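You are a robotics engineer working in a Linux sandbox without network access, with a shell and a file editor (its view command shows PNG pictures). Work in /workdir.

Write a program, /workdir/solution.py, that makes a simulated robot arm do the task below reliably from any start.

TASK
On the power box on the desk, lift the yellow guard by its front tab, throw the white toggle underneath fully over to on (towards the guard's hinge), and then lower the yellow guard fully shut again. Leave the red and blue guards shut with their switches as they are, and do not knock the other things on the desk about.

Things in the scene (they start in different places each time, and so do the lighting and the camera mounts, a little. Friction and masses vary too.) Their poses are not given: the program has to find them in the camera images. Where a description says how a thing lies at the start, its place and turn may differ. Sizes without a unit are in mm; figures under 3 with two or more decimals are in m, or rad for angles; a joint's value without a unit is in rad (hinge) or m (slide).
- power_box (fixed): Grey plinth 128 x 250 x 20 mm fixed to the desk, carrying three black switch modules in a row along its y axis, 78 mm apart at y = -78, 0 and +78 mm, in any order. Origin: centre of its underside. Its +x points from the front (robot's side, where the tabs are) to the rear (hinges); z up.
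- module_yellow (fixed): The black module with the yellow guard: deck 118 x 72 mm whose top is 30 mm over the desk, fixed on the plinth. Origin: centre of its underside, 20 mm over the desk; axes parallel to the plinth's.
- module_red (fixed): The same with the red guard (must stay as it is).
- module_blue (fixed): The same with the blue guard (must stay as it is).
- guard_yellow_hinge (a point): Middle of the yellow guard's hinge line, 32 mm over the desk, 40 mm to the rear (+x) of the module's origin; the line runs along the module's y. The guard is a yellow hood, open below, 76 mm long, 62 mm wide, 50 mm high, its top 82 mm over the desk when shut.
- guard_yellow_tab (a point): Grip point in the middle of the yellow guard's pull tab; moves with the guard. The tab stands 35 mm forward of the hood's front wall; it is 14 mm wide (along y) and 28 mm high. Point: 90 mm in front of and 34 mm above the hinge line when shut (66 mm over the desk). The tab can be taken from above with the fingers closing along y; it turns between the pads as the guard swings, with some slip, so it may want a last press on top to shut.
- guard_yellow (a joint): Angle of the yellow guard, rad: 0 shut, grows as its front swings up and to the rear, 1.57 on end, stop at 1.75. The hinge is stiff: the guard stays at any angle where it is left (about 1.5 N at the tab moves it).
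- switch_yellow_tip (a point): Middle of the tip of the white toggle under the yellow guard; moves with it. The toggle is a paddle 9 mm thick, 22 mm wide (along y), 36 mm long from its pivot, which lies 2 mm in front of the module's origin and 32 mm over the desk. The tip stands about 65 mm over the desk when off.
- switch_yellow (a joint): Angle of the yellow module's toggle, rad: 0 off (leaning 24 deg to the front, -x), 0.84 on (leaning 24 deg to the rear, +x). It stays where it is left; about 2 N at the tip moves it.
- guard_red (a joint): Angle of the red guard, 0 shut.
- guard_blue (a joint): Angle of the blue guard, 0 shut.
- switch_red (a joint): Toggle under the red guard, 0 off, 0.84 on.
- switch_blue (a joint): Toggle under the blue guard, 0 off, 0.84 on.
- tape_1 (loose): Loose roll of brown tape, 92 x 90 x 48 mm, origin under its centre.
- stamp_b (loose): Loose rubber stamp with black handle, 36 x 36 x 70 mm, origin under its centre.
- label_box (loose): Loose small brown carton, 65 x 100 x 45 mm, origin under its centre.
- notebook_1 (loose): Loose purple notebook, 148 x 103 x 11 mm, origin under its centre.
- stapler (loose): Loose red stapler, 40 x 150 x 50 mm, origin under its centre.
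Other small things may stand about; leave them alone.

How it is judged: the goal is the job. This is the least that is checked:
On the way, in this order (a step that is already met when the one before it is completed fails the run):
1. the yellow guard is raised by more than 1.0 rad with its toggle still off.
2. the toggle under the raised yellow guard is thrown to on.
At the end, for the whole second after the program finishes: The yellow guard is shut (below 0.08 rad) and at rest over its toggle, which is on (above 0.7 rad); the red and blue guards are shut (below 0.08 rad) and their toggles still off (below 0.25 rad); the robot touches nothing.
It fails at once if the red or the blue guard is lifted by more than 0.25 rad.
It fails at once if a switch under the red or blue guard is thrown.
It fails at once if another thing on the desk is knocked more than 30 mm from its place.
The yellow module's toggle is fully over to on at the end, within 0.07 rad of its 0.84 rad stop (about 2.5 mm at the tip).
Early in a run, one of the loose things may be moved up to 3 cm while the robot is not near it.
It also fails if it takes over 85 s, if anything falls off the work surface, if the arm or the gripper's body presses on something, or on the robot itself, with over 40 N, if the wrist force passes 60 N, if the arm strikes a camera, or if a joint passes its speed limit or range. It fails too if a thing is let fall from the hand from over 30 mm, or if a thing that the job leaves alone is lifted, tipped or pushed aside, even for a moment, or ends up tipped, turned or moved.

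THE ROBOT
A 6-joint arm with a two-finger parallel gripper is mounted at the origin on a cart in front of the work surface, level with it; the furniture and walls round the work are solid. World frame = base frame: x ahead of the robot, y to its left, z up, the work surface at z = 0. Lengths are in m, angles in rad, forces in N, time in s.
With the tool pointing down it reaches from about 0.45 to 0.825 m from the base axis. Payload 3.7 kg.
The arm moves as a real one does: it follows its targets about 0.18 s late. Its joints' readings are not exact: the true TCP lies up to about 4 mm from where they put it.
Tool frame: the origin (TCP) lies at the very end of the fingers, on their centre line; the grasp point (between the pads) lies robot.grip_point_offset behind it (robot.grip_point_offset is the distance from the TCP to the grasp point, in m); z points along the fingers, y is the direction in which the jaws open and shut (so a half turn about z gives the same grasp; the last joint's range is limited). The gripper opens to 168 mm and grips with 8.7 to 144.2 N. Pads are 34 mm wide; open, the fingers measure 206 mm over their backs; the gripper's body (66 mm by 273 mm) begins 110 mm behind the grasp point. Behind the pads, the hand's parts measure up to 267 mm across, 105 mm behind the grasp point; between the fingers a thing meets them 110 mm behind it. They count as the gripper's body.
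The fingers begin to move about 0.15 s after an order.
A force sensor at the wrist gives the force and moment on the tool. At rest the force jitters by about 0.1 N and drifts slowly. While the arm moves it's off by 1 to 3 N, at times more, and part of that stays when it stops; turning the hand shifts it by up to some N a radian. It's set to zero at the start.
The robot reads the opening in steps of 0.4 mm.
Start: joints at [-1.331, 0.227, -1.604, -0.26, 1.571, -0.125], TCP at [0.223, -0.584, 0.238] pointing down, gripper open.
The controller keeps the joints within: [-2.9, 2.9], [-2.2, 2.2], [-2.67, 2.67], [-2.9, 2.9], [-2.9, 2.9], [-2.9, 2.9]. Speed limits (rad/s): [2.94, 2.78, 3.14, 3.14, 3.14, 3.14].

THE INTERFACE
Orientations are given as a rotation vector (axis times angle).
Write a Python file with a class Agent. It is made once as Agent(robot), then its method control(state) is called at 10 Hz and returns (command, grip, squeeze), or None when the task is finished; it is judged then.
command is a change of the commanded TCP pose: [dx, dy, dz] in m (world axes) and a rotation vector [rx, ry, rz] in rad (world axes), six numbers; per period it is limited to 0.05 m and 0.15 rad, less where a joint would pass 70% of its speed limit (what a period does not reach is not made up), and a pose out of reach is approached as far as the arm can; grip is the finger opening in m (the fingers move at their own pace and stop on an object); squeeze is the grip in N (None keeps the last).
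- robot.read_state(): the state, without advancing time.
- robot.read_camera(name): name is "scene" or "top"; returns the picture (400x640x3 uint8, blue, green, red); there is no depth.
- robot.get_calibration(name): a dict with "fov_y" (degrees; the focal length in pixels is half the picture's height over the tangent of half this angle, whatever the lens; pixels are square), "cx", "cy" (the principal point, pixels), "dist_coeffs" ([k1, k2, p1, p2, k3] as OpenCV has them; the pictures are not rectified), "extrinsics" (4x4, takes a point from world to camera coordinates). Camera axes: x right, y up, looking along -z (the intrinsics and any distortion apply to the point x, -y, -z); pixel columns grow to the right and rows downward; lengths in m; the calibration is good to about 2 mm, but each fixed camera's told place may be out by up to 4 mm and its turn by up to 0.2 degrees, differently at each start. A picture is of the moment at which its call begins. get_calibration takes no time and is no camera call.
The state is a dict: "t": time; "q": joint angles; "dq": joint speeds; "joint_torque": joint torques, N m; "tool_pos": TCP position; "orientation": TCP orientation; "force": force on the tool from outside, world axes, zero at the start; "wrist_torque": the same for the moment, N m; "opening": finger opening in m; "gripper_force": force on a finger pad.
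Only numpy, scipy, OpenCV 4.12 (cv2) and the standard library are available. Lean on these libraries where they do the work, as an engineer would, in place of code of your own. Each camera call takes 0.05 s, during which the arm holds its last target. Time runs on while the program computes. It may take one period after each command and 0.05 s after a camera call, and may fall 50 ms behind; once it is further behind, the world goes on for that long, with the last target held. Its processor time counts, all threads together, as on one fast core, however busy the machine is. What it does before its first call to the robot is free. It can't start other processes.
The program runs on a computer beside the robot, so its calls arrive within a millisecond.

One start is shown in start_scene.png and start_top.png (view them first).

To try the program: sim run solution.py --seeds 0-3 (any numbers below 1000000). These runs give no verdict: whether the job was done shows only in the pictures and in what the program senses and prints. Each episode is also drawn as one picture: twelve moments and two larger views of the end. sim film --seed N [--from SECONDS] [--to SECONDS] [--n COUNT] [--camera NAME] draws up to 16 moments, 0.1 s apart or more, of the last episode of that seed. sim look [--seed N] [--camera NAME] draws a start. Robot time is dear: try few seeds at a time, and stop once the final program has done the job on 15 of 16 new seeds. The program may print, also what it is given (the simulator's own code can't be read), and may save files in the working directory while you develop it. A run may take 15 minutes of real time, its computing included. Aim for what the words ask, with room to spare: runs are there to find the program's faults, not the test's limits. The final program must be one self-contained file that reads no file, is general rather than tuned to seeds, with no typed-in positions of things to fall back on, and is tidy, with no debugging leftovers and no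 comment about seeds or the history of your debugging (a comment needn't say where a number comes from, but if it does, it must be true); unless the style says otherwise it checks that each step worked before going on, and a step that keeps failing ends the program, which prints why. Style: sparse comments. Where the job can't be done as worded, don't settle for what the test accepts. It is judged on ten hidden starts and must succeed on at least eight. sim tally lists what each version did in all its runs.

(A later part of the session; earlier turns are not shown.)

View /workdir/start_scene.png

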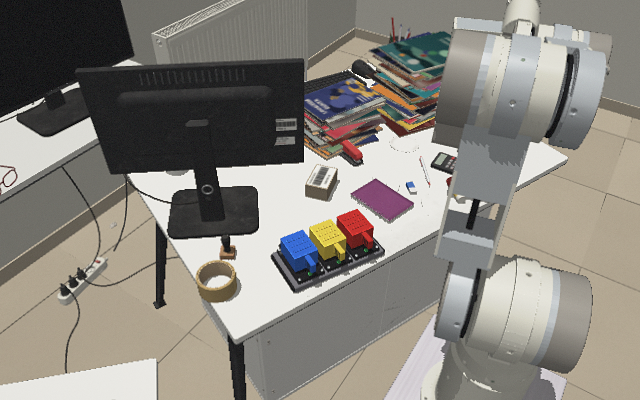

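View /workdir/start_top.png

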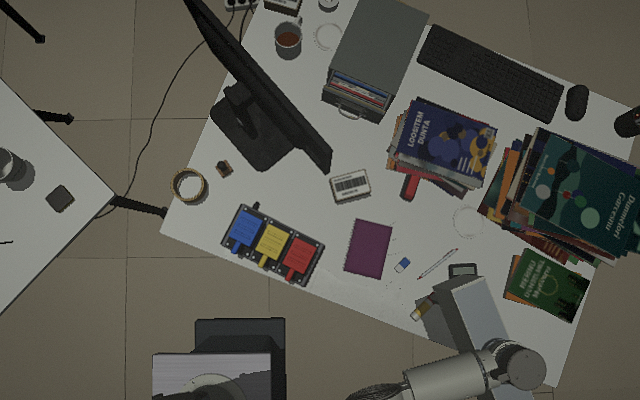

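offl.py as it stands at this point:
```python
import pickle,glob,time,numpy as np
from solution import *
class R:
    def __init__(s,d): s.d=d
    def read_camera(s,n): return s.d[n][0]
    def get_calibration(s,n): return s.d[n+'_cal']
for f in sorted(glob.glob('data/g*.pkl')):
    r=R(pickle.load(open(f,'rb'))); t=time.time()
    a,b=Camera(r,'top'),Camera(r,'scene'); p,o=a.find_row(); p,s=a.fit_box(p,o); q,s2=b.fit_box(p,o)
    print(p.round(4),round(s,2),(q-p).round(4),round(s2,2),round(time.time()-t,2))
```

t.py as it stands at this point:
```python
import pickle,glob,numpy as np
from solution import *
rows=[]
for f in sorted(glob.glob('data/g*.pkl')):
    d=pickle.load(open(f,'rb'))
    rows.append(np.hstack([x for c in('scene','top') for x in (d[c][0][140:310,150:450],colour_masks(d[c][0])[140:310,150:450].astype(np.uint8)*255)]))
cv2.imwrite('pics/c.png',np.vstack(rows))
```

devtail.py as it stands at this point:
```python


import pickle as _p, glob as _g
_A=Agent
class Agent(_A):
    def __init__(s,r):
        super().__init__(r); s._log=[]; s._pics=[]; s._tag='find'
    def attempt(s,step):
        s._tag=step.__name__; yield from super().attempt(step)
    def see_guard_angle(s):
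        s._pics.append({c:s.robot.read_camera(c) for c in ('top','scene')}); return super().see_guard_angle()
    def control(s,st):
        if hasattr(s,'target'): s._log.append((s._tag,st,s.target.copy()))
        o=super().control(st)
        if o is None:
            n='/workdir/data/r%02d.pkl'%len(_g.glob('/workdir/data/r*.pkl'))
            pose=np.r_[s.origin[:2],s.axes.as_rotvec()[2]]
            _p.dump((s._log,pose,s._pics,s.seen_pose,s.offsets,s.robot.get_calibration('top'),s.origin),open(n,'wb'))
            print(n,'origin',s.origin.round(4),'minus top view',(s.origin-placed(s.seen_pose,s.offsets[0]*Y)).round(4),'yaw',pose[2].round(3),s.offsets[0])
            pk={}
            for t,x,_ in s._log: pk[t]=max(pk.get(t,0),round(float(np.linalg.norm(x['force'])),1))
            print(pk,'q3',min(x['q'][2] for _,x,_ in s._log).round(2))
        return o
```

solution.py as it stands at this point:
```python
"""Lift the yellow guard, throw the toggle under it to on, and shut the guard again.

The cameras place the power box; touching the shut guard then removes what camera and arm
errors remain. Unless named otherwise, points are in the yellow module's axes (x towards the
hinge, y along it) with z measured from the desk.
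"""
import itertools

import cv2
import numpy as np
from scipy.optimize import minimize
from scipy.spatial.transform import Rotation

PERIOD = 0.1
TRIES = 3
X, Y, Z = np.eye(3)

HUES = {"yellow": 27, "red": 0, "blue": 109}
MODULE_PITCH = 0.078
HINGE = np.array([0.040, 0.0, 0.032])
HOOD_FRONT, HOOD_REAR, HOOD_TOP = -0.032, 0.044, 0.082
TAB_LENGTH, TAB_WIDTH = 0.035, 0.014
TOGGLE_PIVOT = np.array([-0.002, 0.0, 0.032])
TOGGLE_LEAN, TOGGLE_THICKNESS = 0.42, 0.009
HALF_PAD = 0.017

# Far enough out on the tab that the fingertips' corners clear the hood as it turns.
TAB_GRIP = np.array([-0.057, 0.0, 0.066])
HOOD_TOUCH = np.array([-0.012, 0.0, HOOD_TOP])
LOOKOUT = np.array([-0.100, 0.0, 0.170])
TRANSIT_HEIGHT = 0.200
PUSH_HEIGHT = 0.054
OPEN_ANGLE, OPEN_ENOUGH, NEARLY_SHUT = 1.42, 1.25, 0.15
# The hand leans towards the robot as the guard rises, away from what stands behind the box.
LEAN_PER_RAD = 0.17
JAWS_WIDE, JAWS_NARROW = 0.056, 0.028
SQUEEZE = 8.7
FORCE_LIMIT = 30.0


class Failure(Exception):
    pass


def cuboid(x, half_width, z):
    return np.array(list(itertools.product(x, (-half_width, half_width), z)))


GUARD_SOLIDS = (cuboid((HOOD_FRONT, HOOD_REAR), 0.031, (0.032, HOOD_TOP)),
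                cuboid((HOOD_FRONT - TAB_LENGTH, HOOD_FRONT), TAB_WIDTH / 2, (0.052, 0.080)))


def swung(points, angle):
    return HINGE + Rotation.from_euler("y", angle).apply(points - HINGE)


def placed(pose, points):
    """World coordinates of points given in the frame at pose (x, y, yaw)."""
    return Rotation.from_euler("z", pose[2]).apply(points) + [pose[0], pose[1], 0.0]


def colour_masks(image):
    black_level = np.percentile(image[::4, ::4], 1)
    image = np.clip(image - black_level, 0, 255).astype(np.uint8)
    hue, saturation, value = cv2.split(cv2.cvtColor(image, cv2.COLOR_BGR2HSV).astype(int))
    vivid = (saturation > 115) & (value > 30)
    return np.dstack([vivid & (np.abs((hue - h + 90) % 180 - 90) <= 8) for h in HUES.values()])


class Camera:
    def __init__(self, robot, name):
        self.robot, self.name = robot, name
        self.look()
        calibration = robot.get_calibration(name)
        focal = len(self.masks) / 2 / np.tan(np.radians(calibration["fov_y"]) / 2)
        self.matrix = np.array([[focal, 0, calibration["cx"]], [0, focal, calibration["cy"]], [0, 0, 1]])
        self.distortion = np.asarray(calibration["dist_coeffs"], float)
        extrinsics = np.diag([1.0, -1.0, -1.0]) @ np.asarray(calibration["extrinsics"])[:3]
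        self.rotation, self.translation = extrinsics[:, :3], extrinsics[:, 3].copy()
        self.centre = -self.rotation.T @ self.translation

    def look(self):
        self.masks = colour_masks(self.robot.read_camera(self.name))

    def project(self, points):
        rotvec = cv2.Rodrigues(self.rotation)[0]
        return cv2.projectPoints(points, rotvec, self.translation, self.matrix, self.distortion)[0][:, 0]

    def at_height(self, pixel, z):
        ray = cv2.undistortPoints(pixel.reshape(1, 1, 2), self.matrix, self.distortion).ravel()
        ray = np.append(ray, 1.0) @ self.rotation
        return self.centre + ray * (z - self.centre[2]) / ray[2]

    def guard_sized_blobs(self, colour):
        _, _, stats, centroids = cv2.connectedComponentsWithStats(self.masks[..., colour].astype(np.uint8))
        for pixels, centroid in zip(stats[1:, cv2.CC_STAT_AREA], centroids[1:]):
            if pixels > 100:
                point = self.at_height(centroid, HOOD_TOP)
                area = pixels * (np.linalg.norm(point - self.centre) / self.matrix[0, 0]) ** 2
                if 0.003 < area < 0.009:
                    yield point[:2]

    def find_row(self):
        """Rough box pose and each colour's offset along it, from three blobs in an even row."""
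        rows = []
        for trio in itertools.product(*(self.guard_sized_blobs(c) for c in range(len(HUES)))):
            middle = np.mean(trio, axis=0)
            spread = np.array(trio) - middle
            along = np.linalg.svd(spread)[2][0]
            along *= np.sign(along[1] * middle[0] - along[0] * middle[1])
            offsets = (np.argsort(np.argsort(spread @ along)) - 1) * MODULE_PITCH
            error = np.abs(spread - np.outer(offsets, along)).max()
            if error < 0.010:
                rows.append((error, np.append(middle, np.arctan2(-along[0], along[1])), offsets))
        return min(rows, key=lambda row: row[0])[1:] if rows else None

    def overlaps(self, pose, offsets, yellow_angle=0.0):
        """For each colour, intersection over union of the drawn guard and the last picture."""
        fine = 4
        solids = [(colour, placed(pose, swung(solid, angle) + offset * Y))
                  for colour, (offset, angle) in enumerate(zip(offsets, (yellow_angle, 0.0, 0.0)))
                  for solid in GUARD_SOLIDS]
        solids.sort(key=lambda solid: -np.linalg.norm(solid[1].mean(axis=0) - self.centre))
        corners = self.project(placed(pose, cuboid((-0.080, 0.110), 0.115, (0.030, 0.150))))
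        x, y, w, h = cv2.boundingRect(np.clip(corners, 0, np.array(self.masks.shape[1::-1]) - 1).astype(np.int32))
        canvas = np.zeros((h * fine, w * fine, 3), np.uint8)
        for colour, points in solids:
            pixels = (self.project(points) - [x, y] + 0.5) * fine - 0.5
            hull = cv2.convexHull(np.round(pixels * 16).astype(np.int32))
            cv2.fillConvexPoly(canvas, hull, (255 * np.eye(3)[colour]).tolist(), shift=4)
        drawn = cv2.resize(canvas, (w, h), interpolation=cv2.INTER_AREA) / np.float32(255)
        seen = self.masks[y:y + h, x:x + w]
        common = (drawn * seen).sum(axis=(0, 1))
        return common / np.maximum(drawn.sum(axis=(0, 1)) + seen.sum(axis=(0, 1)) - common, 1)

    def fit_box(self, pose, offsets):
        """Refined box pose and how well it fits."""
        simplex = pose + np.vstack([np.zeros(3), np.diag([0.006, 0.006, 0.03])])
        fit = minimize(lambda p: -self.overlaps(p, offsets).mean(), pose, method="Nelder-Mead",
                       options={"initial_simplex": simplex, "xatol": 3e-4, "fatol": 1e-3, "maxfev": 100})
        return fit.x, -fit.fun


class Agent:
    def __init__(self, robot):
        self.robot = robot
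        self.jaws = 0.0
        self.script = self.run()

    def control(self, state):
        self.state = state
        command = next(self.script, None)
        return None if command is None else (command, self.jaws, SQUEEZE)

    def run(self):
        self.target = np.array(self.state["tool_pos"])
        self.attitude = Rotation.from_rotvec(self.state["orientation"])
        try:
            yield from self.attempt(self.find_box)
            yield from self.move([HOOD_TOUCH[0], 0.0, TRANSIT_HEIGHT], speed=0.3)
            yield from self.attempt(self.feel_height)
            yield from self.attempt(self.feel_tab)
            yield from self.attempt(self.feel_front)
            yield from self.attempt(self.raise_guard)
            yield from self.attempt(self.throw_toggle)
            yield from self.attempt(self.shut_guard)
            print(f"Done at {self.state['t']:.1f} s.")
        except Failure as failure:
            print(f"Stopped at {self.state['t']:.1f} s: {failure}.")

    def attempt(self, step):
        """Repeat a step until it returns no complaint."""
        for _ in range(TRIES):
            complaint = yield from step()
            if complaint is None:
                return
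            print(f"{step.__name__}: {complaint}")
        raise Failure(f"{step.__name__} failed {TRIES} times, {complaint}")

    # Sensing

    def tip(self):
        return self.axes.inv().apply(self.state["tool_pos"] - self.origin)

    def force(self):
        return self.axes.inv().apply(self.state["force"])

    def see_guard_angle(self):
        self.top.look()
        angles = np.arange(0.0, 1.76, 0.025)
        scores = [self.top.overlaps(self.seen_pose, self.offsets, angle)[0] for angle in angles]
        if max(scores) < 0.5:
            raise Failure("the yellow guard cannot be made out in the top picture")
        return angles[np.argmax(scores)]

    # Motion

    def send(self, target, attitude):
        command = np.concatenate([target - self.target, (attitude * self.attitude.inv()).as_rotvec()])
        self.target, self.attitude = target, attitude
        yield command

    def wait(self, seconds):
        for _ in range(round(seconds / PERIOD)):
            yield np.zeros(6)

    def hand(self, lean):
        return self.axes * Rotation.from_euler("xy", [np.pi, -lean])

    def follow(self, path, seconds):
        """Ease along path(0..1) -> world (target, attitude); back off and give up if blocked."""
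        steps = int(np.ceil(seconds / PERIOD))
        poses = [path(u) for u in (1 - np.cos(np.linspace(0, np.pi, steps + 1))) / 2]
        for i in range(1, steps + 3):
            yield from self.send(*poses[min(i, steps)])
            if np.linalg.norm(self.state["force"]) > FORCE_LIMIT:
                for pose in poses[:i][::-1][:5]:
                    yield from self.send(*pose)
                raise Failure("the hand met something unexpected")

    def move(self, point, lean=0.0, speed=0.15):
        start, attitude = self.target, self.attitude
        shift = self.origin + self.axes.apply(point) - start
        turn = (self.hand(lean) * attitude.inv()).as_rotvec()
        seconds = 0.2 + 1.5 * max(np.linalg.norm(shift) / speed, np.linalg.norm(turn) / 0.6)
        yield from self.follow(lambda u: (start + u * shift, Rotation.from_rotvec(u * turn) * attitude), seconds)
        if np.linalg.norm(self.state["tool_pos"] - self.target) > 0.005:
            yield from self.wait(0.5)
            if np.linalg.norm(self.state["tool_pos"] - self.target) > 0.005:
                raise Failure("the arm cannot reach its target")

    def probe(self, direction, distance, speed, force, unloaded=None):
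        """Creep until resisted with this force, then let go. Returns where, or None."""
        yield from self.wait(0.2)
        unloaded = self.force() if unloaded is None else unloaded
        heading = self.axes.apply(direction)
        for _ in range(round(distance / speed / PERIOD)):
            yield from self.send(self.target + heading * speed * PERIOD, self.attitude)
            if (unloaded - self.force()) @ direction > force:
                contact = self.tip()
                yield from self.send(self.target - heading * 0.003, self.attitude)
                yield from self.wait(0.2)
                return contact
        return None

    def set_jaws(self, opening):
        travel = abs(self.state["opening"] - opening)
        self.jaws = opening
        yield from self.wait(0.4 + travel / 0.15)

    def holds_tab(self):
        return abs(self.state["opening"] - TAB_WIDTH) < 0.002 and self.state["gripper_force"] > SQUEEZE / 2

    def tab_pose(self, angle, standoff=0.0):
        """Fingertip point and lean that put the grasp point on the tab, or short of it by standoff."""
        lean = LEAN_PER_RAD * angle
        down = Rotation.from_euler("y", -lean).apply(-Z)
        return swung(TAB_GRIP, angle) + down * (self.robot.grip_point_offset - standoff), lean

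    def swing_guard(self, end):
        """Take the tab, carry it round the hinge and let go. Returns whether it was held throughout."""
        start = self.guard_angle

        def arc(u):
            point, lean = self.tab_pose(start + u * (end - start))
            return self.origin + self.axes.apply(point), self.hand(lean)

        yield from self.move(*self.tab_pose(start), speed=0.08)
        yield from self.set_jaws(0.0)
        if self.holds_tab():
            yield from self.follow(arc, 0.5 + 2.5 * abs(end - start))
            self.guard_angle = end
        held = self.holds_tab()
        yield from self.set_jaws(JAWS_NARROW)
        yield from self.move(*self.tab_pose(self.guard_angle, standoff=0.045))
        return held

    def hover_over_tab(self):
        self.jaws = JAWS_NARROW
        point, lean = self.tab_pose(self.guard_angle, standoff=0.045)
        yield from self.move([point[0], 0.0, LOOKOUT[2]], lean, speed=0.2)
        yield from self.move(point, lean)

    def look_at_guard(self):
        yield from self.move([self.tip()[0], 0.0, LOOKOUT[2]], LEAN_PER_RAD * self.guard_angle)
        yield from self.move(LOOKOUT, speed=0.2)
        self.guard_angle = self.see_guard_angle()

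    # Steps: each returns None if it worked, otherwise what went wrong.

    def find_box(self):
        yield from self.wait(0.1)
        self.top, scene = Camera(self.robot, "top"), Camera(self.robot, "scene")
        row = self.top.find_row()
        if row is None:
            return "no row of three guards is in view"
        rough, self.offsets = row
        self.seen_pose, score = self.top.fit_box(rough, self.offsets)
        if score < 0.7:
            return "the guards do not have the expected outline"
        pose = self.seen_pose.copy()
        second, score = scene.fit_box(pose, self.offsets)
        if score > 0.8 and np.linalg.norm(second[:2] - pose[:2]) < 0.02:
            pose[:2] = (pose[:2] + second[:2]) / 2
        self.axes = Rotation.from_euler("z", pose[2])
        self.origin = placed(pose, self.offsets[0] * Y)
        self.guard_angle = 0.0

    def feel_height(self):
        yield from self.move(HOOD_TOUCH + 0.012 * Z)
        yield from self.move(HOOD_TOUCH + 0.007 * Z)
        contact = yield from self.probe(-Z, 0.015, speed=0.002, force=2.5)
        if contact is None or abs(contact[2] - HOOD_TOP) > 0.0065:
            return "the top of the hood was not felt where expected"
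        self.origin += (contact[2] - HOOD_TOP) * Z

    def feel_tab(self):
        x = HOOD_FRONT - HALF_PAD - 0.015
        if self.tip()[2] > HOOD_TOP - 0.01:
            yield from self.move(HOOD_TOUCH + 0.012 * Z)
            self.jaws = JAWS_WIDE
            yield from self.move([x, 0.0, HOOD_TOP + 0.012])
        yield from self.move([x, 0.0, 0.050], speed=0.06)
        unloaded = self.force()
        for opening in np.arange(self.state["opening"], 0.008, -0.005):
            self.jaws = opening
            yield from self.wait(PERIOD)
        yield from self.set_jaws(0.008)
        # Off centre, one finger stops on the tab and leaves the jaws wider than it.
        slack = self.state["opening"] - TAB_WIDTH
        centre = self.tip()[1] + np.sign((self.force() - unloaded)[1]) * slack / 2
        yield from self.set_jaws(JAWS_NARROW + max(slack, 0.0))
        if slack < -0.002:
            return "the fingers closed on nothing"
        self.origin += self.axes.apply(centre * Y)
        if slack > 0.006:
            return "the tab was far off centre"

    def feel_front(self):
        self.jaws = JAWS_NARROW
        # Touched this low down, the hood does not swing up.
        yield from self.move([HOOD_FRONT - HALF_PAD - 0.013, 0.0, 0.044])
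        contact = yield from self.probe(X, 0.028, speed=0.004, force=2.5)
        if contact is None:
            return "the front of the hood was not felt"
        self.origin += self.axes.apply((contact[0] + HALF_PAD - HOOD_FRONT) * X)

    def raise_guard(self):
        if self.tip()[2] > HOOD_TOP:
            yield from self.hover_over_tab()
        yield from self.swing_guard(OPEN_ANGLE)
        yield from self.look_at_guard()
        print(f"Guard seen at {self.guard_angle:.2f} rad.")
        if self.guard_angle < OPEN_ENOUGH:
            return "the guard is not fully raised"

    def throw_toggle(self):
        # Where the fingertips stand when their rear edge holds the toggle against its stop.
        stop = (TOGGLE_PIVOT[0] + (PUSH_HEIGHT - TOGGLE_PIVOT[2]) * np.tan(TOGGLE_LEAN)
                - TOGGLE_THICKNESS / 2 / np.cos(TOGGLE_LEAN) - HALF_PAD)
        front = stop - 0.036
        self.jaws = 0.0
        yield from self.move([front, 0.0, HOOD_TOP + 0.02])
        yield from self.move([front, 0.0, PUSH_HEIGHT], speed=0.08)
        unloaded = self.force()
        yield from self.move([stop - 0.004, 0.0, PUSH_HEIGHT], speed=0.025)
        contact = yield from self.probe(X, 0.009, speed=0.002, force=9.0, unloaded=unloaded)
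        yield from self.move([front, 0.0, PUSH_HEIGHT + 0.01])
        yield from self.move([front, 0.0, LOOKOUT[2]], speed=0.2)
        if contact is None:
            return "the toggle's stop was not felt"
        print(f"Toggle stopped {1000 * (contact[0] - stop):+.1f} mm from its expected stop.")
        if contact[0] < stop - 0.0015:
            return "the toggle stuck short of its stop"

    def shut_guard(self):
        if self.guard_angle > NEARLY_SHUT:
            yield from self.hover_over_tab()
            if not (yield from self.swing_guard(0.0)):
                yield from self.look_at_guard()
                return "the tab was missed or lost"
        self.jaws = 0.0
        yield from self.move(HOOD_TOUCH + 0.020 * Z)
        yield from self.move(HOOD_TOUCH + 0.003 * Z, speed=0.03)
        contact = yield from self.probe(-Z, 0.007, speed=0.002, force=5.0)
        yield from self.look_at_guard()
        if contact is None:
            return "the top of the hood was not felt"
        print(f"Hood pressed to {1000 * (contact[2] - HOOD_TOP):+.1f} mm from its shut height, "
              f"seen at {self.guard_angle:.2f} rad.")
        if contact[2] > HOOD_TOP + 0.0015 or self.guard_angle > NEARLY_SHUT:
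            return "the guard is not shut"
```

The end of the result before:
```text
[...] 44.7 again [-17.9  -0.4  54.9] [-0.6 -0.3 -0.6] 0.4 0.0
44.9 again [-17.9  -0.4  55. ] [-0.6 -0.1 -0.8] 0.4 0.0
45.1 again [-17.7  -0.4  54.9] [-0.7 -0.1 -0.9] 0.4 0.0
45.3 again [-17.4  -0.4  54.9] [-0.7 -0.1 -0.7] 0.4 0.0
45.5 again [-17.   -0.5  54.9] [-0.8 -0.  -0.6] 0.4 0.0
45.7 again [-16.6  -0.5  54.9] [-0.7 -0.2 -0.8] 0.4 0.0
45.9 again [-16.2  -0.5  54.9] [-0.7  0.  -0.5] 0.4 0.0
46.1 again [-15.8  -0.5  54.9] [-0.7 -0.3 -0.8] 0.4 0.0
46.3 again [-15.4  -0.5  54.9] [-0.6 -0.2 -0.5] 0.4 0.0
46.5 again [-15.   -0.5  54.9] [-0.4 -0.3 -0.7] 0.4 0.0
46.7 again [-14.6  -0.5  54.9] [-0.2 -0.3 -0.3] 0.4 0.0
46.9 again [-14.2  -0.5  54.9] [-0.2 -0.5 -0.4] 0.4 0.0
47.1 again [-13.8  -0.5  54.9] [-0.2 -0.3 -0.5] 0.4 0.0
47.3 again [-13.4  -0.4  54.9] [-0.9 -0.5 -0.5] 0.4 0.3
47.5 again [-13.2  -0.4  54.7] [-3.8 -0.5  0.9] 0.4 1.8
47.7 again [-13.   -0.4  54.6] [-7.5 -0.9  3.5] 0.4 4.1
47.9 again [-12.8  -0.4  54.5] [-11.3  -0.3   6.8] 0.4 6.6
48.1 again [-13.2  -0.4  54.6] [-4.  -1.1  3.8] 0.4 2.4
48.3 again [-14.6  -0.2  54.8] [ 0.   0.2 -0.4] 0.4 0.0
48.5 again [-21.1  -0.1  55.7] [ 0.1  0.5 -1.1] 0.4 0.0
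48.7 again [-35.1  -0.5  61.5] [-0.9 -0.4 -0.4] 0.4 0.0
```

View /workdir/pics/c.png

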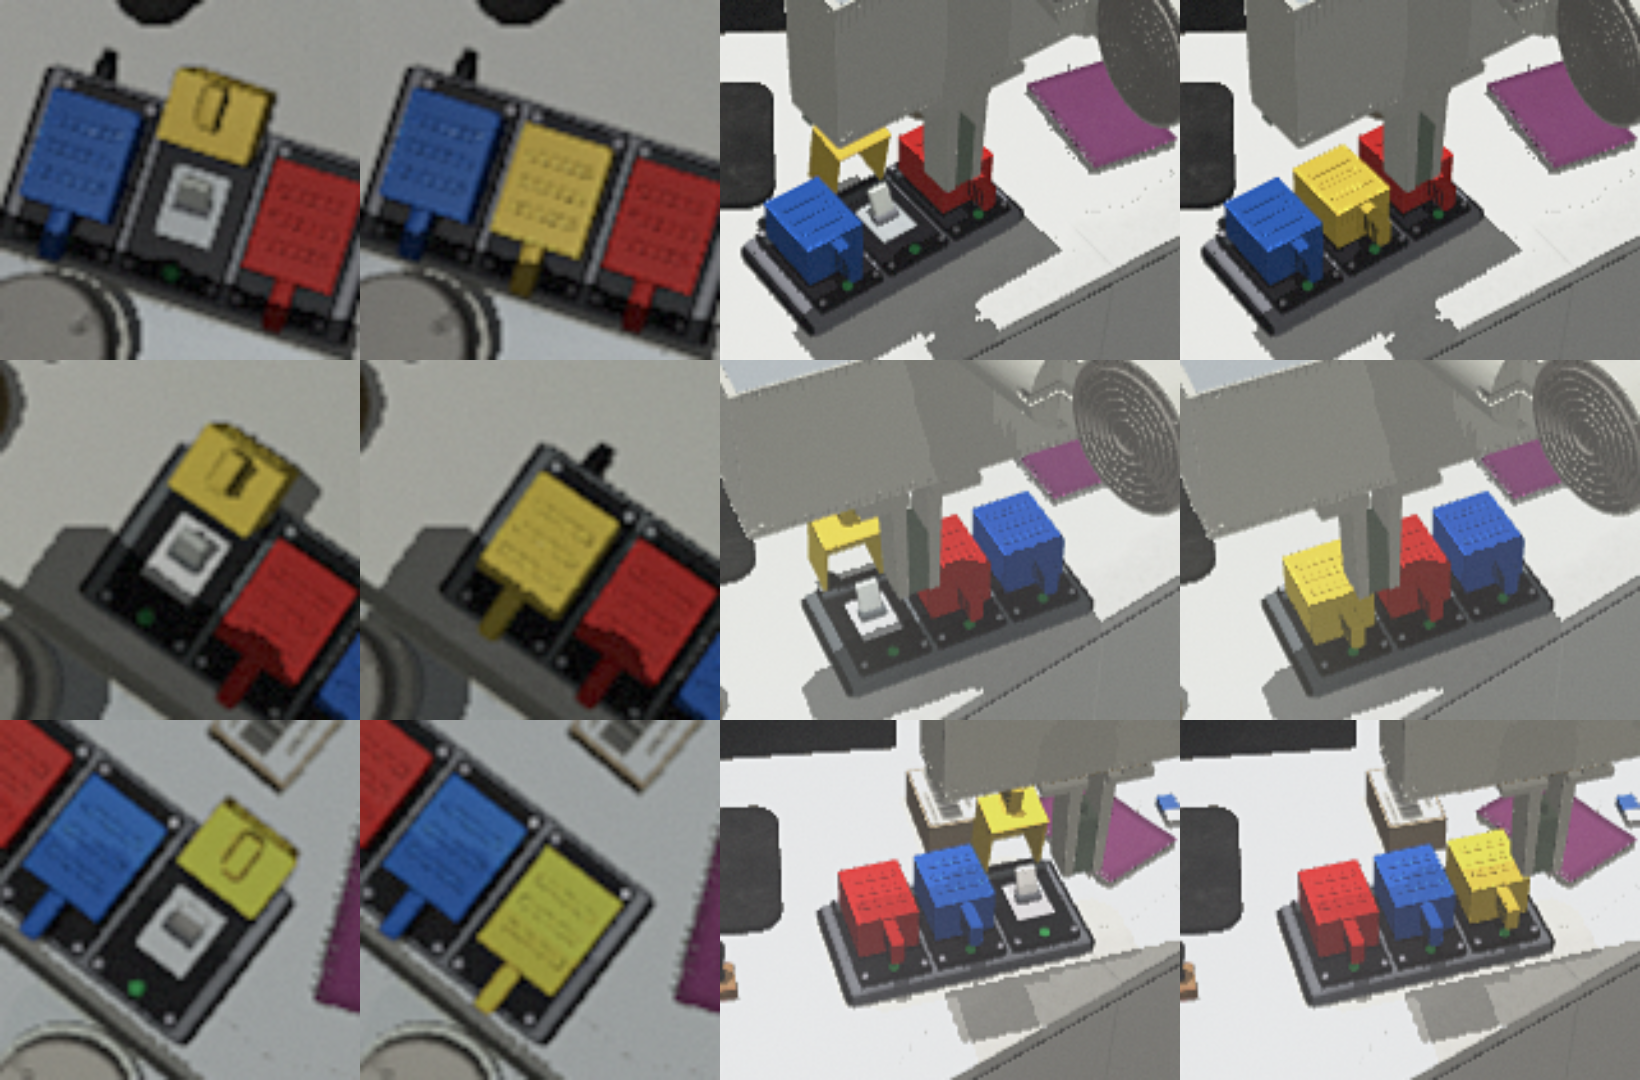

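```bash
cd /workdir; python3 - <<'E'
s=open('solution.py').read()
s=s.replace('''    def look_at_guard(self):
        yield from self.move([self.tip()[0], 0.0, LOOKOUT[2]], LEAN_PER_RAD * self.guard_angle)
        yield from self.move(LOOKOUT, speed=0.2)
''','''    def withdraw(self):
        yield from self.move([self.tip()[0], 0.0, LOOKOUT[2]], LEAN_PER_RAD * self.guard_angle)
        yield from self.move(LOOKOUT, speed=0.2)

    def look_at_guard(self):
        yield from self.withdraw()
''')
s=s[:s.index('''        yield from self.look_at_guard()
        if contact is None:
            return "the top of the hood was not felt"
''')]+'''        if contact is None or contact[2] > HOOD_TOP + 0.0015:
            yield from self.look_at_guard()
            return "the hood was not felt at its shut height"
        print(f"Hood pressed to {1000 * (contact[2] - HOOD_TOP):+.1f} mm from its shut height.")
        yield from self.withdraw()
'''
s=s.replace('stop - 0.0015','stop - 0.0004').replace('0.028, speed=0.004','0.028, speed=0.003')
s=s.replace('"""Creep until resisted with this force, then let go. Returns where, or None."""','"""Creep until resisted with this force, then back off. Returns where, or None."""')
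open('solution.py','w').write(s)
E
cat > t.py <<'E'
import pickle,glob,numpy as np
from solution import *
for f in sorted(glob.glob('data/g*.pkl')):
    d=pickle.load(open(f,'rb'))
    class R:
        def read_camera(s,n): return d[n][0]
        def get_calibration(s,n): return d[n+'_cal']
    c=Camera(R(),'top'); p,o=c.find_row(); im=d['top'][0]; im=np.clip(im-np.percentile(im,1),0,255).astype(np.uint8); h=cv2.cvtColor(im,cv2.COLOR_BGR2HSV)
    print([np.median(h[v-6:v+6,u-6:u+6].reshape(-1,3),0).astype(int).tolist() for u,v in c.project(placed(p,np.outer(o,Y)+.082*Z)).astype(int)])
E
python3 t.py; sim run solution.py --seeds 100-103
```

```text
[[26, 161, 157], [1, 202, 132], [109, 188, 119]]
[[24, 164, 157], [1, 197, 121], [110, 181, 122]]
[[24, 150, 164], [1, 184, 133], [109, 168, 124]]
[[25, 162, 157], [1, 194, 129], [109, 191, 118]]
[[31, 150, 156], [1, 181, 145], [108, 175, 149]]
[[31, 138, 152], [1, 176, 141], [109, 174, 148]]
seed 100: ran (58.17 s, 0.22 s of it while the program computed)
  peaks (forces smoothed over 0.04 s; joint_speed as a share of its limit): {'wrist_N': 18.77, 'joint_speed': 0.23}
  printed:
    Guard seen at 1.40 rad.
    Toggle stopped +1.4 mm from its expected stop.
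    Hood pressed to +0.0 mm from its shut height.
    Done at 56.9 s.
seed 101: ran (57.35 s, 0.1 s of it while the program computed)
  peaks (forces smoothed over 0.04 s; joint_speed as a share of its limit): {'wrist_N': 17.1, 'joint_speed': 0.23}
  printed:
    Guard seen at 1.40 rad.
    Toggle stopped +1.3 mm from its expected stop.
    Hood pressed to -0.0 mm from its shut height.
    Done at 56.0 s.
seed 102: ran (57.91 s, 0.16 s of it while the program computed)
  peaks (forces smoothed over 0.04 s; joint_speed as a share of its limit): {'wrist_N': 19.04, 'joint_speed': 0.22}
  printed:
    Guard seen at 1.43 rad.
    Toggle stopped +1.3 mm from its expected stop.
    Hood pressed to -0.0 mm from its shut height.
    Done at 56.6 s.
seed 103: ran (58.19 s, 0.24 s of it while the program computed)
  peaks (forces smoothed over 0.04 s; joint_speed as a share of its limit): {'wrist_N': 20.01, 'joint_speed': 0.22}
  printed:
    Guard seen at 1.43 rad.
    Toggle stopped +1.4 mm from its expected stop.
    Hood pressed to -0.0 mm from its shut height.
    Done at 56.9 s.
seed 100 drawn, picture: /workdir/pics/film_15_100.png
seed 101 drawn, picture: /workdir/pics/film_15_101.png
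seed 102 drawn, picture: /workdir/pics/film_15_102.png
seed 103 drawn, picture: /workdir/pics/film_15_103.png
4 run
```

```bash
cd /workdir; python3 - <<'E'
s=open('solution.py').read()
s=s.replace('''def colour_masks(image):
    black_level = np.percentile(image[::4, ::4], 1)
    image = np.clip(image - black_level, 0, 255).astype(np.uint8)
    hue, saturation, value = cv2.split(cv2.cvtColor(image, cv2.COLOR_BGR2HSV).astype(int))
    vivid = (saturation > 115) & (value > 30)
''','''def balanced(image):
    """Remove haze and the light's tint, taking the bright desk as white."""
    black = np.percentile(image[::4, ::4], 1)
    white = np.percentile(image[::4, ::4], 90, axis=(0, 1))
    return np.clip((image - black) * 150 / (white - black), 0, 255).astype(np.uint8)


def colour_masks(image):
    hue, saturation, value = cv2.split(cv2.cvtColor(balanced(image), cv2.COLOR_BGR2HSV).astype(int))
    vivid = (saturation > 110) & (value > 25)
''')
open('solution.py','w').write(s)
E
sed -i "s/im=np.clip(im-np.percentile(im,1),0,255).astype(np.uint8)/im=balanced(im)/" t.py; python3 t.py; python3 offl.py
cat > t2.py <<'E'
import pickle,glob,numpy as np
from solution import *
for f in sorted(glob.glob('data/r*.pkl')):
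    d=pickle.load(open(f,'rb')); out=[]
    for p in d[2]:
      for gain in ([1,1,1],[1.2,1,.85],[.8,1,1.15],[.5,.5,.5]):
        class R:
            def read_camera(s,n): return np.clip(p['top']*np.array(gain),0,255).astype(np.uint8)
            def get_calibration(s,n): return d[5]
        c=Camera(R(),'top'); A=np.arange(0,1.76,.025); s=[c.overlaps(d[3],d[4],a)[0] for a in A]
        out.append('%.2f/%.2f'%(A[np.argmax(s)],max(s)))
    print(*out)
E
python3 t2.py
```

```text
[[26, 153, 159], [0, 198, 133], [110, 194, 132]]
[[24, 161, 152], [0, 196, 117], [111, 184, 123]]
[[23, 149, 168], [0, 184, 136], [110, 172, 130]]
[[25, 159, 159], [0, 193, 130], [110, 194, 124]]
[[30, 152, 149], [1, 185, 142], [108, 172, 141]]
[[30, 141, 150], [2, 180, 141], [109, 171, 143]]
[ 0.5157 -0.133  -0.3168] 0.92 [ 0.003  -0.0004  0.0056] 0.88 0.67
[ 0.5135 -0.2003 -0.2123] 0.94 [-0.0073  0.0079  0.0064] 0.89 0.5
[ 0.5171 -0.1686 -0.3251] 0.93 [ 0.0036  0.0016 -0.0047] 0.9 0.41
[ 0.4497 -0.1982 -0.5976] 0.94 [-0.0087  0.0003  0.0244] 0.89 0.61
[ 0.4794 -0.2263 -0.6942] 0.94 [ 0.005  -0.0029 -0.0049] 0.85 0.43
[ 0.4395 -0.3306 -0.6981] 0.95 [ 0.0054 -0.0008 -0.0127] 0.89 0.53
1.43/0.81 1.43/0.80 1.43/0.79 1.43/0.81 0.03/0.88 0.00/0.88 0.03/0.87 0.00/0.87
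1.43/0.91 1.43/0.91 1.43/0.91 1.43/0.91 1.43/0.91 1.43/0.91 1.43/0.91 1.43/0.90 0.00/0.94 0.00/0.94 0.00/0.94 0.00/0.94
1.40/0.92 1.40/0.93 1.40/0.92 1.40/0.92 1.40/0.92 1.40/0.92 1.40/0.92 1.40/0.92 0.00/0.95 0.00/0.95 0.00/0.95 0.00/0.95
1.43/0.91 1.43/0.91 1.43/0.91 1.43/0.91 1.43/0.92 1.43/0.92 1.43/0.91 1.43/0.92 0.00/0.94 0.03/0.94 0.00/0.94 0.00/0.94
```

```bash
cd /workdir; sed -i 's/- 90) <= 8)/- 90) <= 9)/; s/saturation > 110/saturation > 105/' solution.py; python3 offl.py; sim run solution.py --seeds 200-203; sim run solution.py --seeds 204-207
```

```text
[ 0.5155 -0.133  -0.3172] 0.92 [ 0.003  -0.0005  0.0031] 0.88 0.45
[ 0.5135 -0.2003 -0.2109] 0.94 [-0.007   0.0075  0.0061] 0.9 0.42
[ 0.517  -0.1686 -0.3242] 0.93 [0.0034 0.0019 0.0007] 0.9 0.43
[ 0.4498 -0.1981 -0.5984] 0.94 [-0.0087 -0.0008 -0.0129] 0.91 0.56
[ 0.4794 -0.2259 -0.6942] 0.94 [ 0.0043 -0.0025 -0.014 ] 0.87 0.5
[ 0.4395 -0.3307 -0.6968] 0.95 [ 0.0048 -0.0003 -0.0057] 0.89 0.51
seed 200: ran (58.36 s, 0.31 s of it while the program computed)
  peaks (forces smoothed over 0.04 s; joint_speed as a share of its limit): {'wrist_N': 20.31, 'joint_speed': 0.25}
  printed:
    Guard seen at 1.43 rad.
    Toggle stopped +1.4 mm from its expected stop.
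    Hood pressed to -0.0 mm from its shut height.
    Done at 57.1 s.
seed 201: ran (57.43 s, 0.28 s of it while the program computed)
  peaks (forces smoothed over 0.04 s; joint_speed as a share of its limit): {'wrist_N': 14.23, 'joint_speed': 0.25}
  printed:
    Guard seen at 1.40 rad.
    Toggle stopped +1.3 mm from its expected stop.
    Hood pressed to +0.0 mm from its shut height.
    Done at 56.1 s.
seed 202: ran (57.99 s, 0.14 s of it while the program computed)
  peaks (forces smoothed over 0.04 s; joint_speed as a share of its limit): {'wrist_N': 17.41, 'joint_speed': 0.23}
  printed:
    Guard seen at 1.43 rad.
    Toggle stopped +1.3 mm from its expected stop.
    Hood pressed to -0.0 mm from its shut height.
    Done at 56.7 s.
seed 203: ran (57.66 s, 0.31 s of it while the program computed)
  peaks (forces smoothed over 0.04 s; joint_speed as a share of its limit): {'wrist_N': 17.92, 'joint_speed': 0.25}
  printed:
    Guard seen at 1.43 rad.
    Toggle stopped +1.3 mm from its expected stop.
    Hood pressed to -0.0 mm from its shut height.
    Done at 56.4 s.
seed 200 drawn, picture: /workdir/pics/film_19_200.png
seed 201 drawn, picture: /workdir/pics/film_19_201.png
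seed 202 drawn, picture: /workdir/pics/film_19_202.png
seed 203 drawn, picture: /workdir/pics/film_19_203.png
4 run
seed 204: ran (57.86 s, 0.11 s of it while the program computed)
  peaks (forces smoothed over 0.04 s; joint_speed as a share of its limit): {'wrist_N': 18.95, 'joint_speed': 0.23}
  printed:
    Guard seen at 1.43 rad.
    Toggle stopped +1.5 mm from its expected stop.
    Hood pressed to -0.0 mm from its shut height.
    Done at 56.6 s.
seed 205: ran (57.18 s, 0.13 s of it while the program computed)
  peaks (forces smoothed over 0.04 s; joint_speed as a share of its limit): {'wrist_N': 20.43, 'joint_speed': 0.24}
  printed:
    Guard seen at 1.43 rad.
    Toggle stopped +1.3 mm from its expected stop.
    Hood pressed to -0.0 mm from its shut height.
    Done at 55.9 s.
seed 206: ran (59.18 s, 0.12 s of it while the program computed)
  peaks (forces smoothed over 0.04 s; joint_speed as a share of its limit): {'wrist_N': 19.93, 'joint_speed': 0.19}
  printed:
    Guard seen at 1.43 rad.
    Toggle stopped +1.3 mm from its expected stop.
    Hood pressed to +0.0 mm from its shut height.
    Done at 57.9 s.
seed 207: ran (55.81 s, 0.16 s of it while the program computed)
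  peaks (forces smoothed over 0.04 s; joint_speed as a share of its limit): {'wrist_N': 25.49, 'joint_speed': 0.23}
  printed:
    Guard seen at 1.43 rad.
    Toggle stopped +1.3 mm from its expected stop.
    Hood pressed to -0.0 mm from its shut height.
    Done at 54.5 s.
seed 204 drawn, picture: /workdir/pics/film_23_204.png
seed 205 drawn, picture: /workdir/pics/film_23_205.png
seed 206 drawn, picture: /workdir/pics/film_23_206.png
seed 207 drawn, picture: /workdir/pics/film_23_207.png
4 run
```

View /workdir/pics/film_23_206.png

```bash
cd /workdir; sim run solution.py --seeds 208-211; sim run solution.py --seeds 212-215
```

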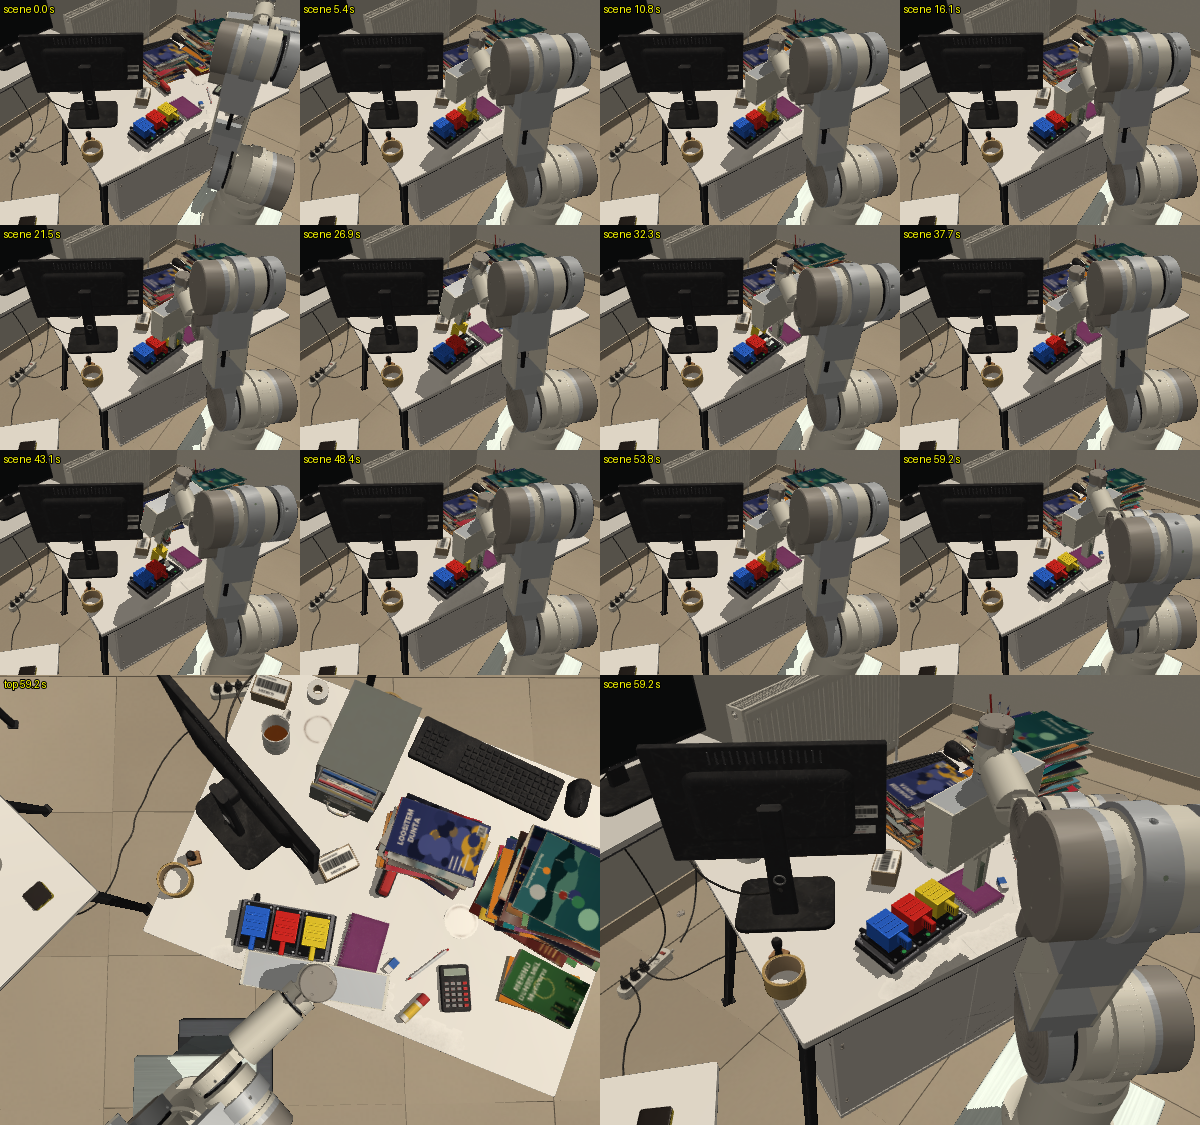

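```text
seed 208: ran (57.48 s, 0.23 s of it while the program computed)
  peaks (forces smoothed over 0.04 s; joint_speed as a share of its limit): {'wrist_N': 22.05, 'joint_speed': 0.24}
  printed:
    Guard seen at 1.43 rad.
    Toggle stopped +1.3 mm from its expected stop.
    Hood pressed to -0.0 mm from its shut height.
    Done at 56.2 s.
seed 209: ran (58.38 s, 0.23 s of it while the program computed)
  peaks (forces smoothed over 0.04 s; joint_speed as a share of its limit): {'wrist_N': 18.95, 'joint_speed': 0.25}
  printed:
    Guard seen at 1.43 rad.
    Toggle stopped +1.5 mm from its expected stop.
    Hood pressed to -0.0 mm from its shut height.
    Done at 57.1 s.
seed 210: ran (57.89 s, 0.14 s of it while the program computed)
  peaks (forces smoothed over 0.04 s; joint_speed as a share of its limit): {'wrist_N': 20.87, 'joint_speed': 0.2}
  printed:
    Guard seen at 1.43 rad.
    Toggle stopped +1.3 mm from its expected stop.
    Hood pressed to -0.0 mm from its shut height.
    Done at 56.6 s.
seed 211: ran (56.83 s, 0.18 s of it while the program computed)
  peaks (forces smoothed over 0.04 s; joint_speed as a share of its limit): {'wrist_N': 23.08, 'joint_speed': 0.23}
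  printed:
    Guard seen at 1.43 rad.
    Toggle stopped +1.3 mm from its expected stop.
    Hood pressed to -0.1 mm from its shut height.
    Done at 55.5 s.
seed 208 drawn, picture: /workdir/pics/film_27_208.png
seed 209 drawn, picture: /workdir/pics/film_27_209.png
seed 210 drawn, picture: /workdir/pics/film_27_210.png
seed 211 drawn, picture: /workdir/pics/film_27_211.png
4 run
seed 212: ran (58.02 s, 0.17 s of it while the program computed)
  peaks (forces smoothed over 0.04 s; joint_speed as a share of its limit): {'wrist_N': 19.58, 'joint_speed': 0.22}
  printed:
    Guard seen at 1.43 rad.
    Toggle stopped +1.3 mm from its expected stop.
    Hood pressed to -0.0 mm from its shut height.
    Done at 56.7 s.
seed 213: ran (58.95 s, 0.1 s of it while the program computed)
  peaks (forces smoothed over 0.04 s; joint_speed as a share of its limit): {'wrist_N': 19.79, 'joint_speed': 0.24}
  printed:
    Guard seen at 1.43 rad.
    Toggle stopped +1.2 mm from its expected stop.
    Hood pressed to -0.0 mm from its shut height.
    Done at 57.6 s.
seed 214: ran (57.8 s, 0.15 s of it while the program computed)
  peaks (forces smoothed over 0.04 s; joint_speed as a share of its limit): {'wrist_N': 17.99, 'joint_speed': 0.19}
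  printed:
    Guard seen at 1.43 rad.
    Toggle stopped +1.3 mm from its expected stop.
    Hood pressed to -0.0 mm from its shut height.
    Done at 56.5 s.
seed 215: ran (58.18 s, 0.33 s of it while the program computed)
  peaks (forces smoothed over 0.04 s; joint_speed as a share of its limit): {'wrist_N': 18.37, 'joint_speed': 0.24}
  printed:
    Guard seen at 1.43 rad.
    Toggle stopped +1.4 mm from its expected stop.
    Hood pressed to -0.0 mm from its shut height.
    Done at 56.9 s.
seed 212 drawn, picture: /workdir/pics/film_31_212.png
seed 213 drawn, picture: /workdir/pics/film_31_213.png
seed 214 drawn, picture: /workdir/pics/film_31_214.png
seed 215 drawn, picture: /workdir/pics/film_31_215.png
4 run
```

```bash
cd /workdir; python3 - <<'E'
import cv2,glob,numpy as np
t=[]
for f in sorted(glob.glob('pics/film_*_2[01][0-9].png'),key=lambda f:f[-7:]):
    im=cv2.imread(f); a=im[70:180,70:230]; b=im[520:630,970:1130]
    x=cv2.resize(np.hstack([a,b,np.clip(cv2.absdiff(a,b).astype(int)*3,0,255).astype(np.uint8)]),None,fx=1.8,fy=1.8)
    cv2.putText(x,f[-7:-4],(3,18),0,.6,(0,255,0),2); t.append(x)
cv2.imwrite('pics/c.png',np.vstack([np.hstack(t[i:i+2]) for i in range(0,16,2)]))
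E
sim tally solution.py; python3 -m pyflakes solution.py 2>&1|head; sed -n '/def raise_guard/,$p' solution.py
```

View /workdir/pics/c.png

```text
version 1, grab.py: 6 runs, on seeds 0-5; peak wrist force 0 N, highest fall 0 mm, largest shift of a thing to be left alone 0 mm
version 2, exp.py: 1 runs, on seeds 1; peak wrist force 38 N, highest fall 0 mm, largest shift of a thing to be left alone 0 mm
version 3, dev.py: 1 runs, on seeds 1; peak wrist force 21 N, highest fall 0 mm, largest shift of a thing to be left alone 0 mm
version 4, dev.py: 3 runs, on seeds 0,3-4; peak wrist force 24 N, highest fall 0 mm, largest shift of a thing to be left alone 0 mm
version 5, solution.py: 4 runs, on seeds 100-103; peak wrist force 20 N, highest fall 0 mm, largest shift of a thing to be left alone 0 mm
version 6, solution.py as it stands: 16 runs, on seeds 200-215; peak wrist force 26 N, highest fall 0 mm, largest shift of a thing to be left alone 0 mm
    def raise_guard(self):
        if self.tip()[2] > HOOD_TOP:
            yield from self.hover_over_tab()
        yield from self.swing_guard(OPEN_ANGLE)
        yield from self.look_at_guard()
        print(f"Guard seen at {self.guard_angle:.2f} rad.")
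        if self.guard_angle < OPEN_ENOUGH:
            return "the guard is not fully raised"

    def throw_toggle(self):
        # Where the fingertips stand when their rear edge holds the toggle against its stop.
        stop = (TOGGLE_PIVOT[0] + (PUSH_HEIGHT - TOGGLE_PIVOT[2]) * np.tan(TOGGLE_LEAN)
                - TOGGLE_THICKNESS / 2 / np.cos(TOGGLE_LEAN) - HALF_PAD)
        front = stop - 0.036
        self.jaws = 0.0
        yield from self.move([front, 0.0, HOOD_TOP + 0.02])
        yield from self.move([front, 0.0, PUSH_HEIGHT], speed=0.08)
        unloaded = self.force()
        yield from self.move([stop - 0.004, 0.0, PUSH_HEIGHT], speed=0.025)
        contact = yield from self.probe(X, 0.009, speed=0.002, force=9.0, unloaded=unloaded)
        yield from self.move([front, 0.0, PUSH_HEIGHT + 0.01])
        yield from self.move([front, 0.0, LOOKOUT[2]], speed=0.2)
        if contact is None:
            return "the toggle's stop was not felt"
        print(f"Toggle stopped {1000 * (contact[0] - stop):+.1f} mm from its expected stop.")
        if contact[0] < stop - 0.0004:
            return "the toggle stuck short of its stop"

    def shut_guard(self):
        if self.guard_angle > NEARLY_SHUT:
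            yield from self.hover_over_tab()
            if not (yield from self.swing_guard(0.0)):
                yield from self.look_at_guard()
                return "the tab was missed or lost"
        self.jaws = 0.0
        yield from self.move(HOOD_TOUCH + 0.020 * Z)
        yield from self.move(HOOD_TOUCH + 0.003 * Z, speed=0.03)
        contact = yield from self.probe(-Z, 0.007, speed=0.002, force=5.0)
        if contact is None or contact[2] > HOOD_TOP + 0.0015:
            yield from self.look_at_guard()
            return "the hood was not felt at its shut height"
        print(f"Hood pressed to {1000 * (contact[2] - HOOD_TOP):+.1f} mm from its shut height.")
        yield from self.withdraw()
```

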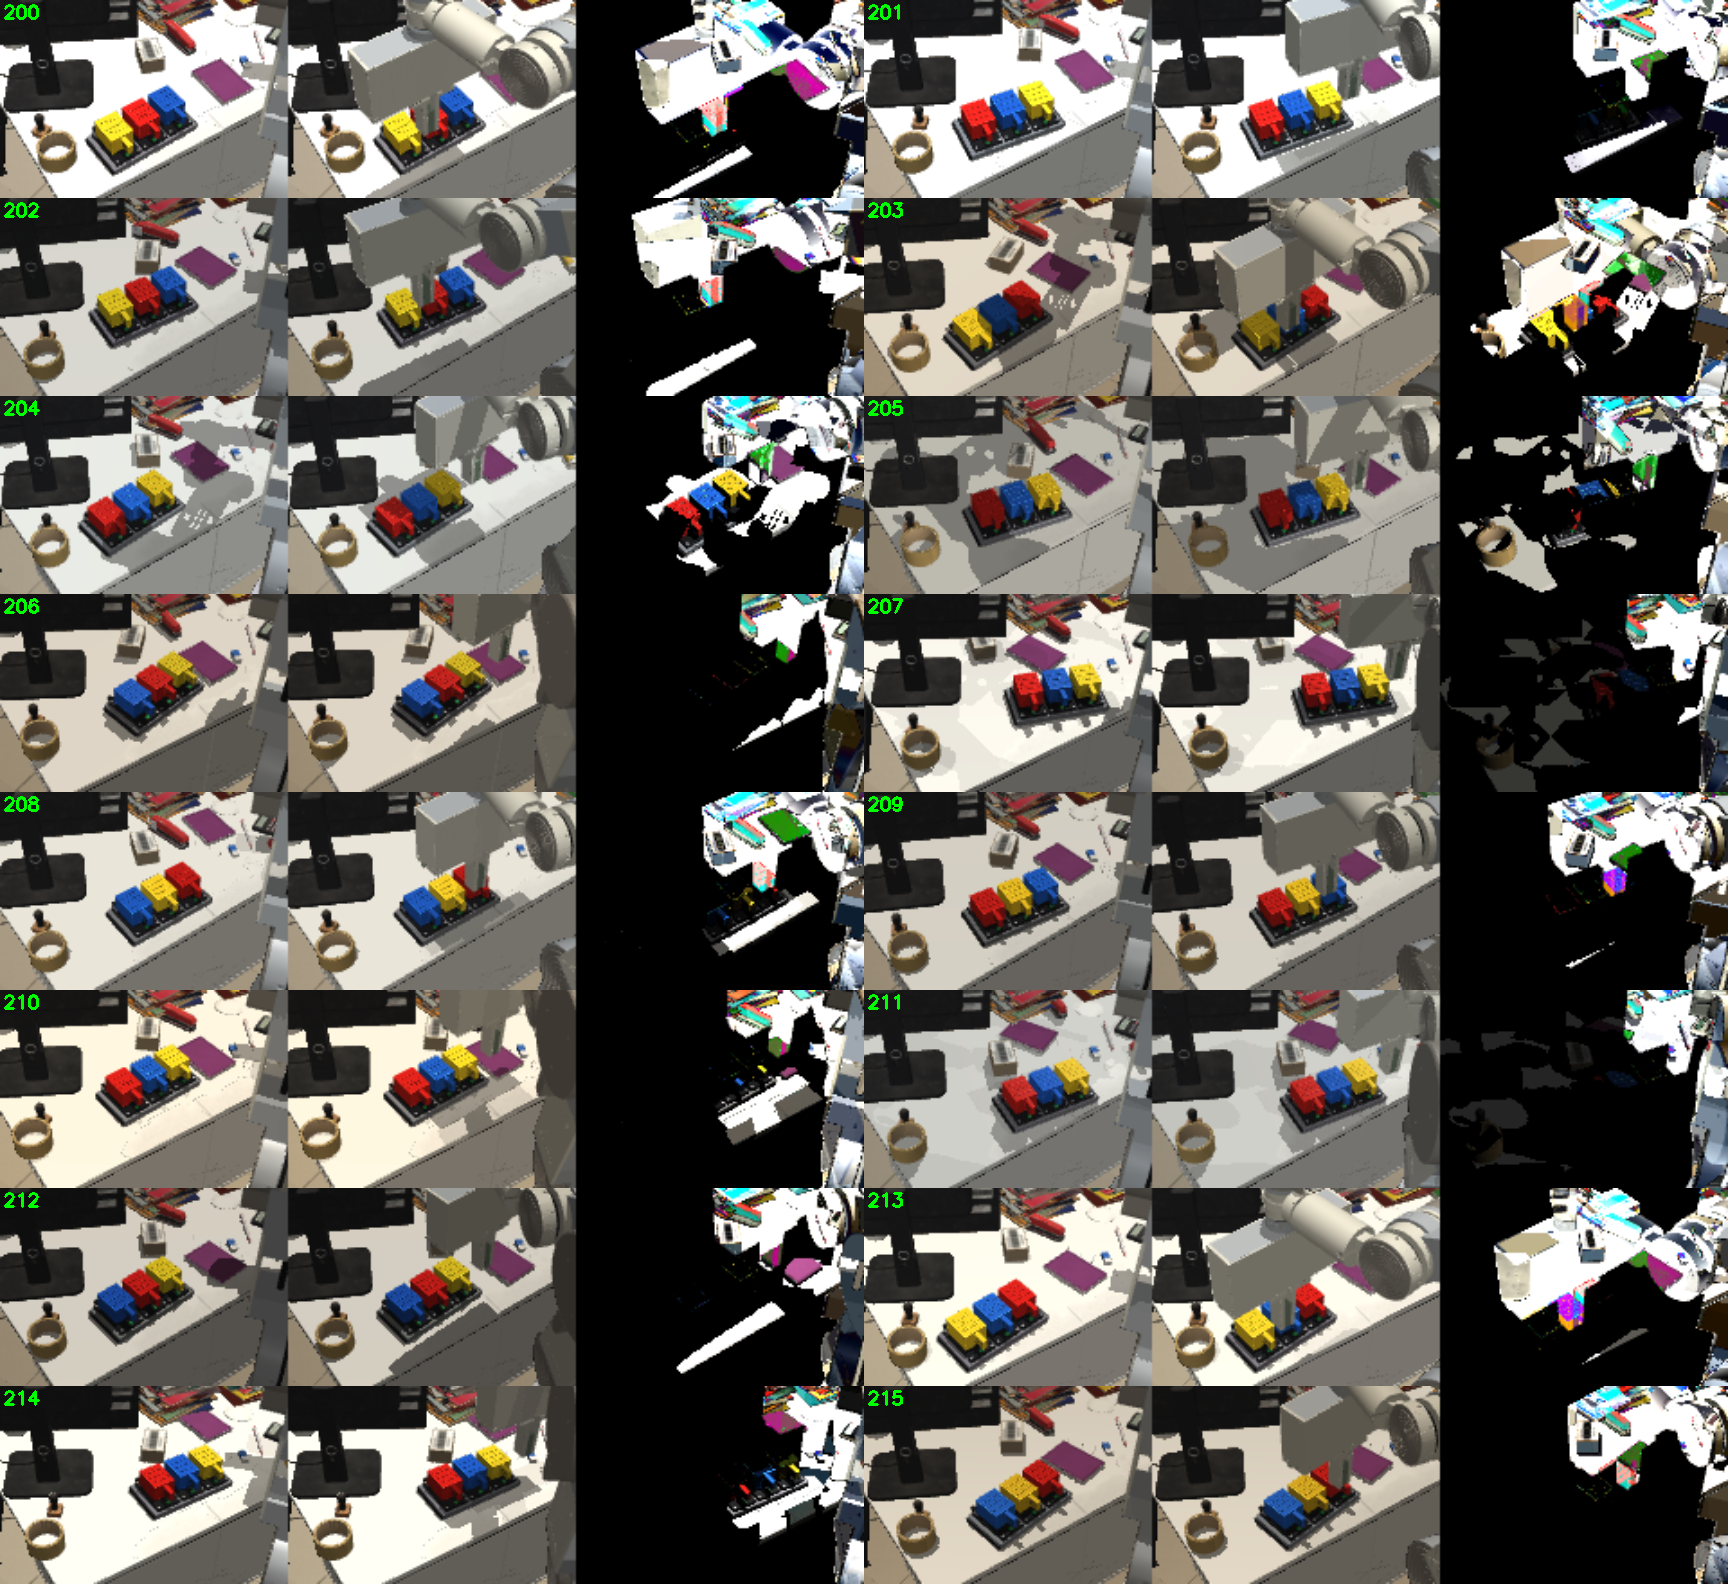

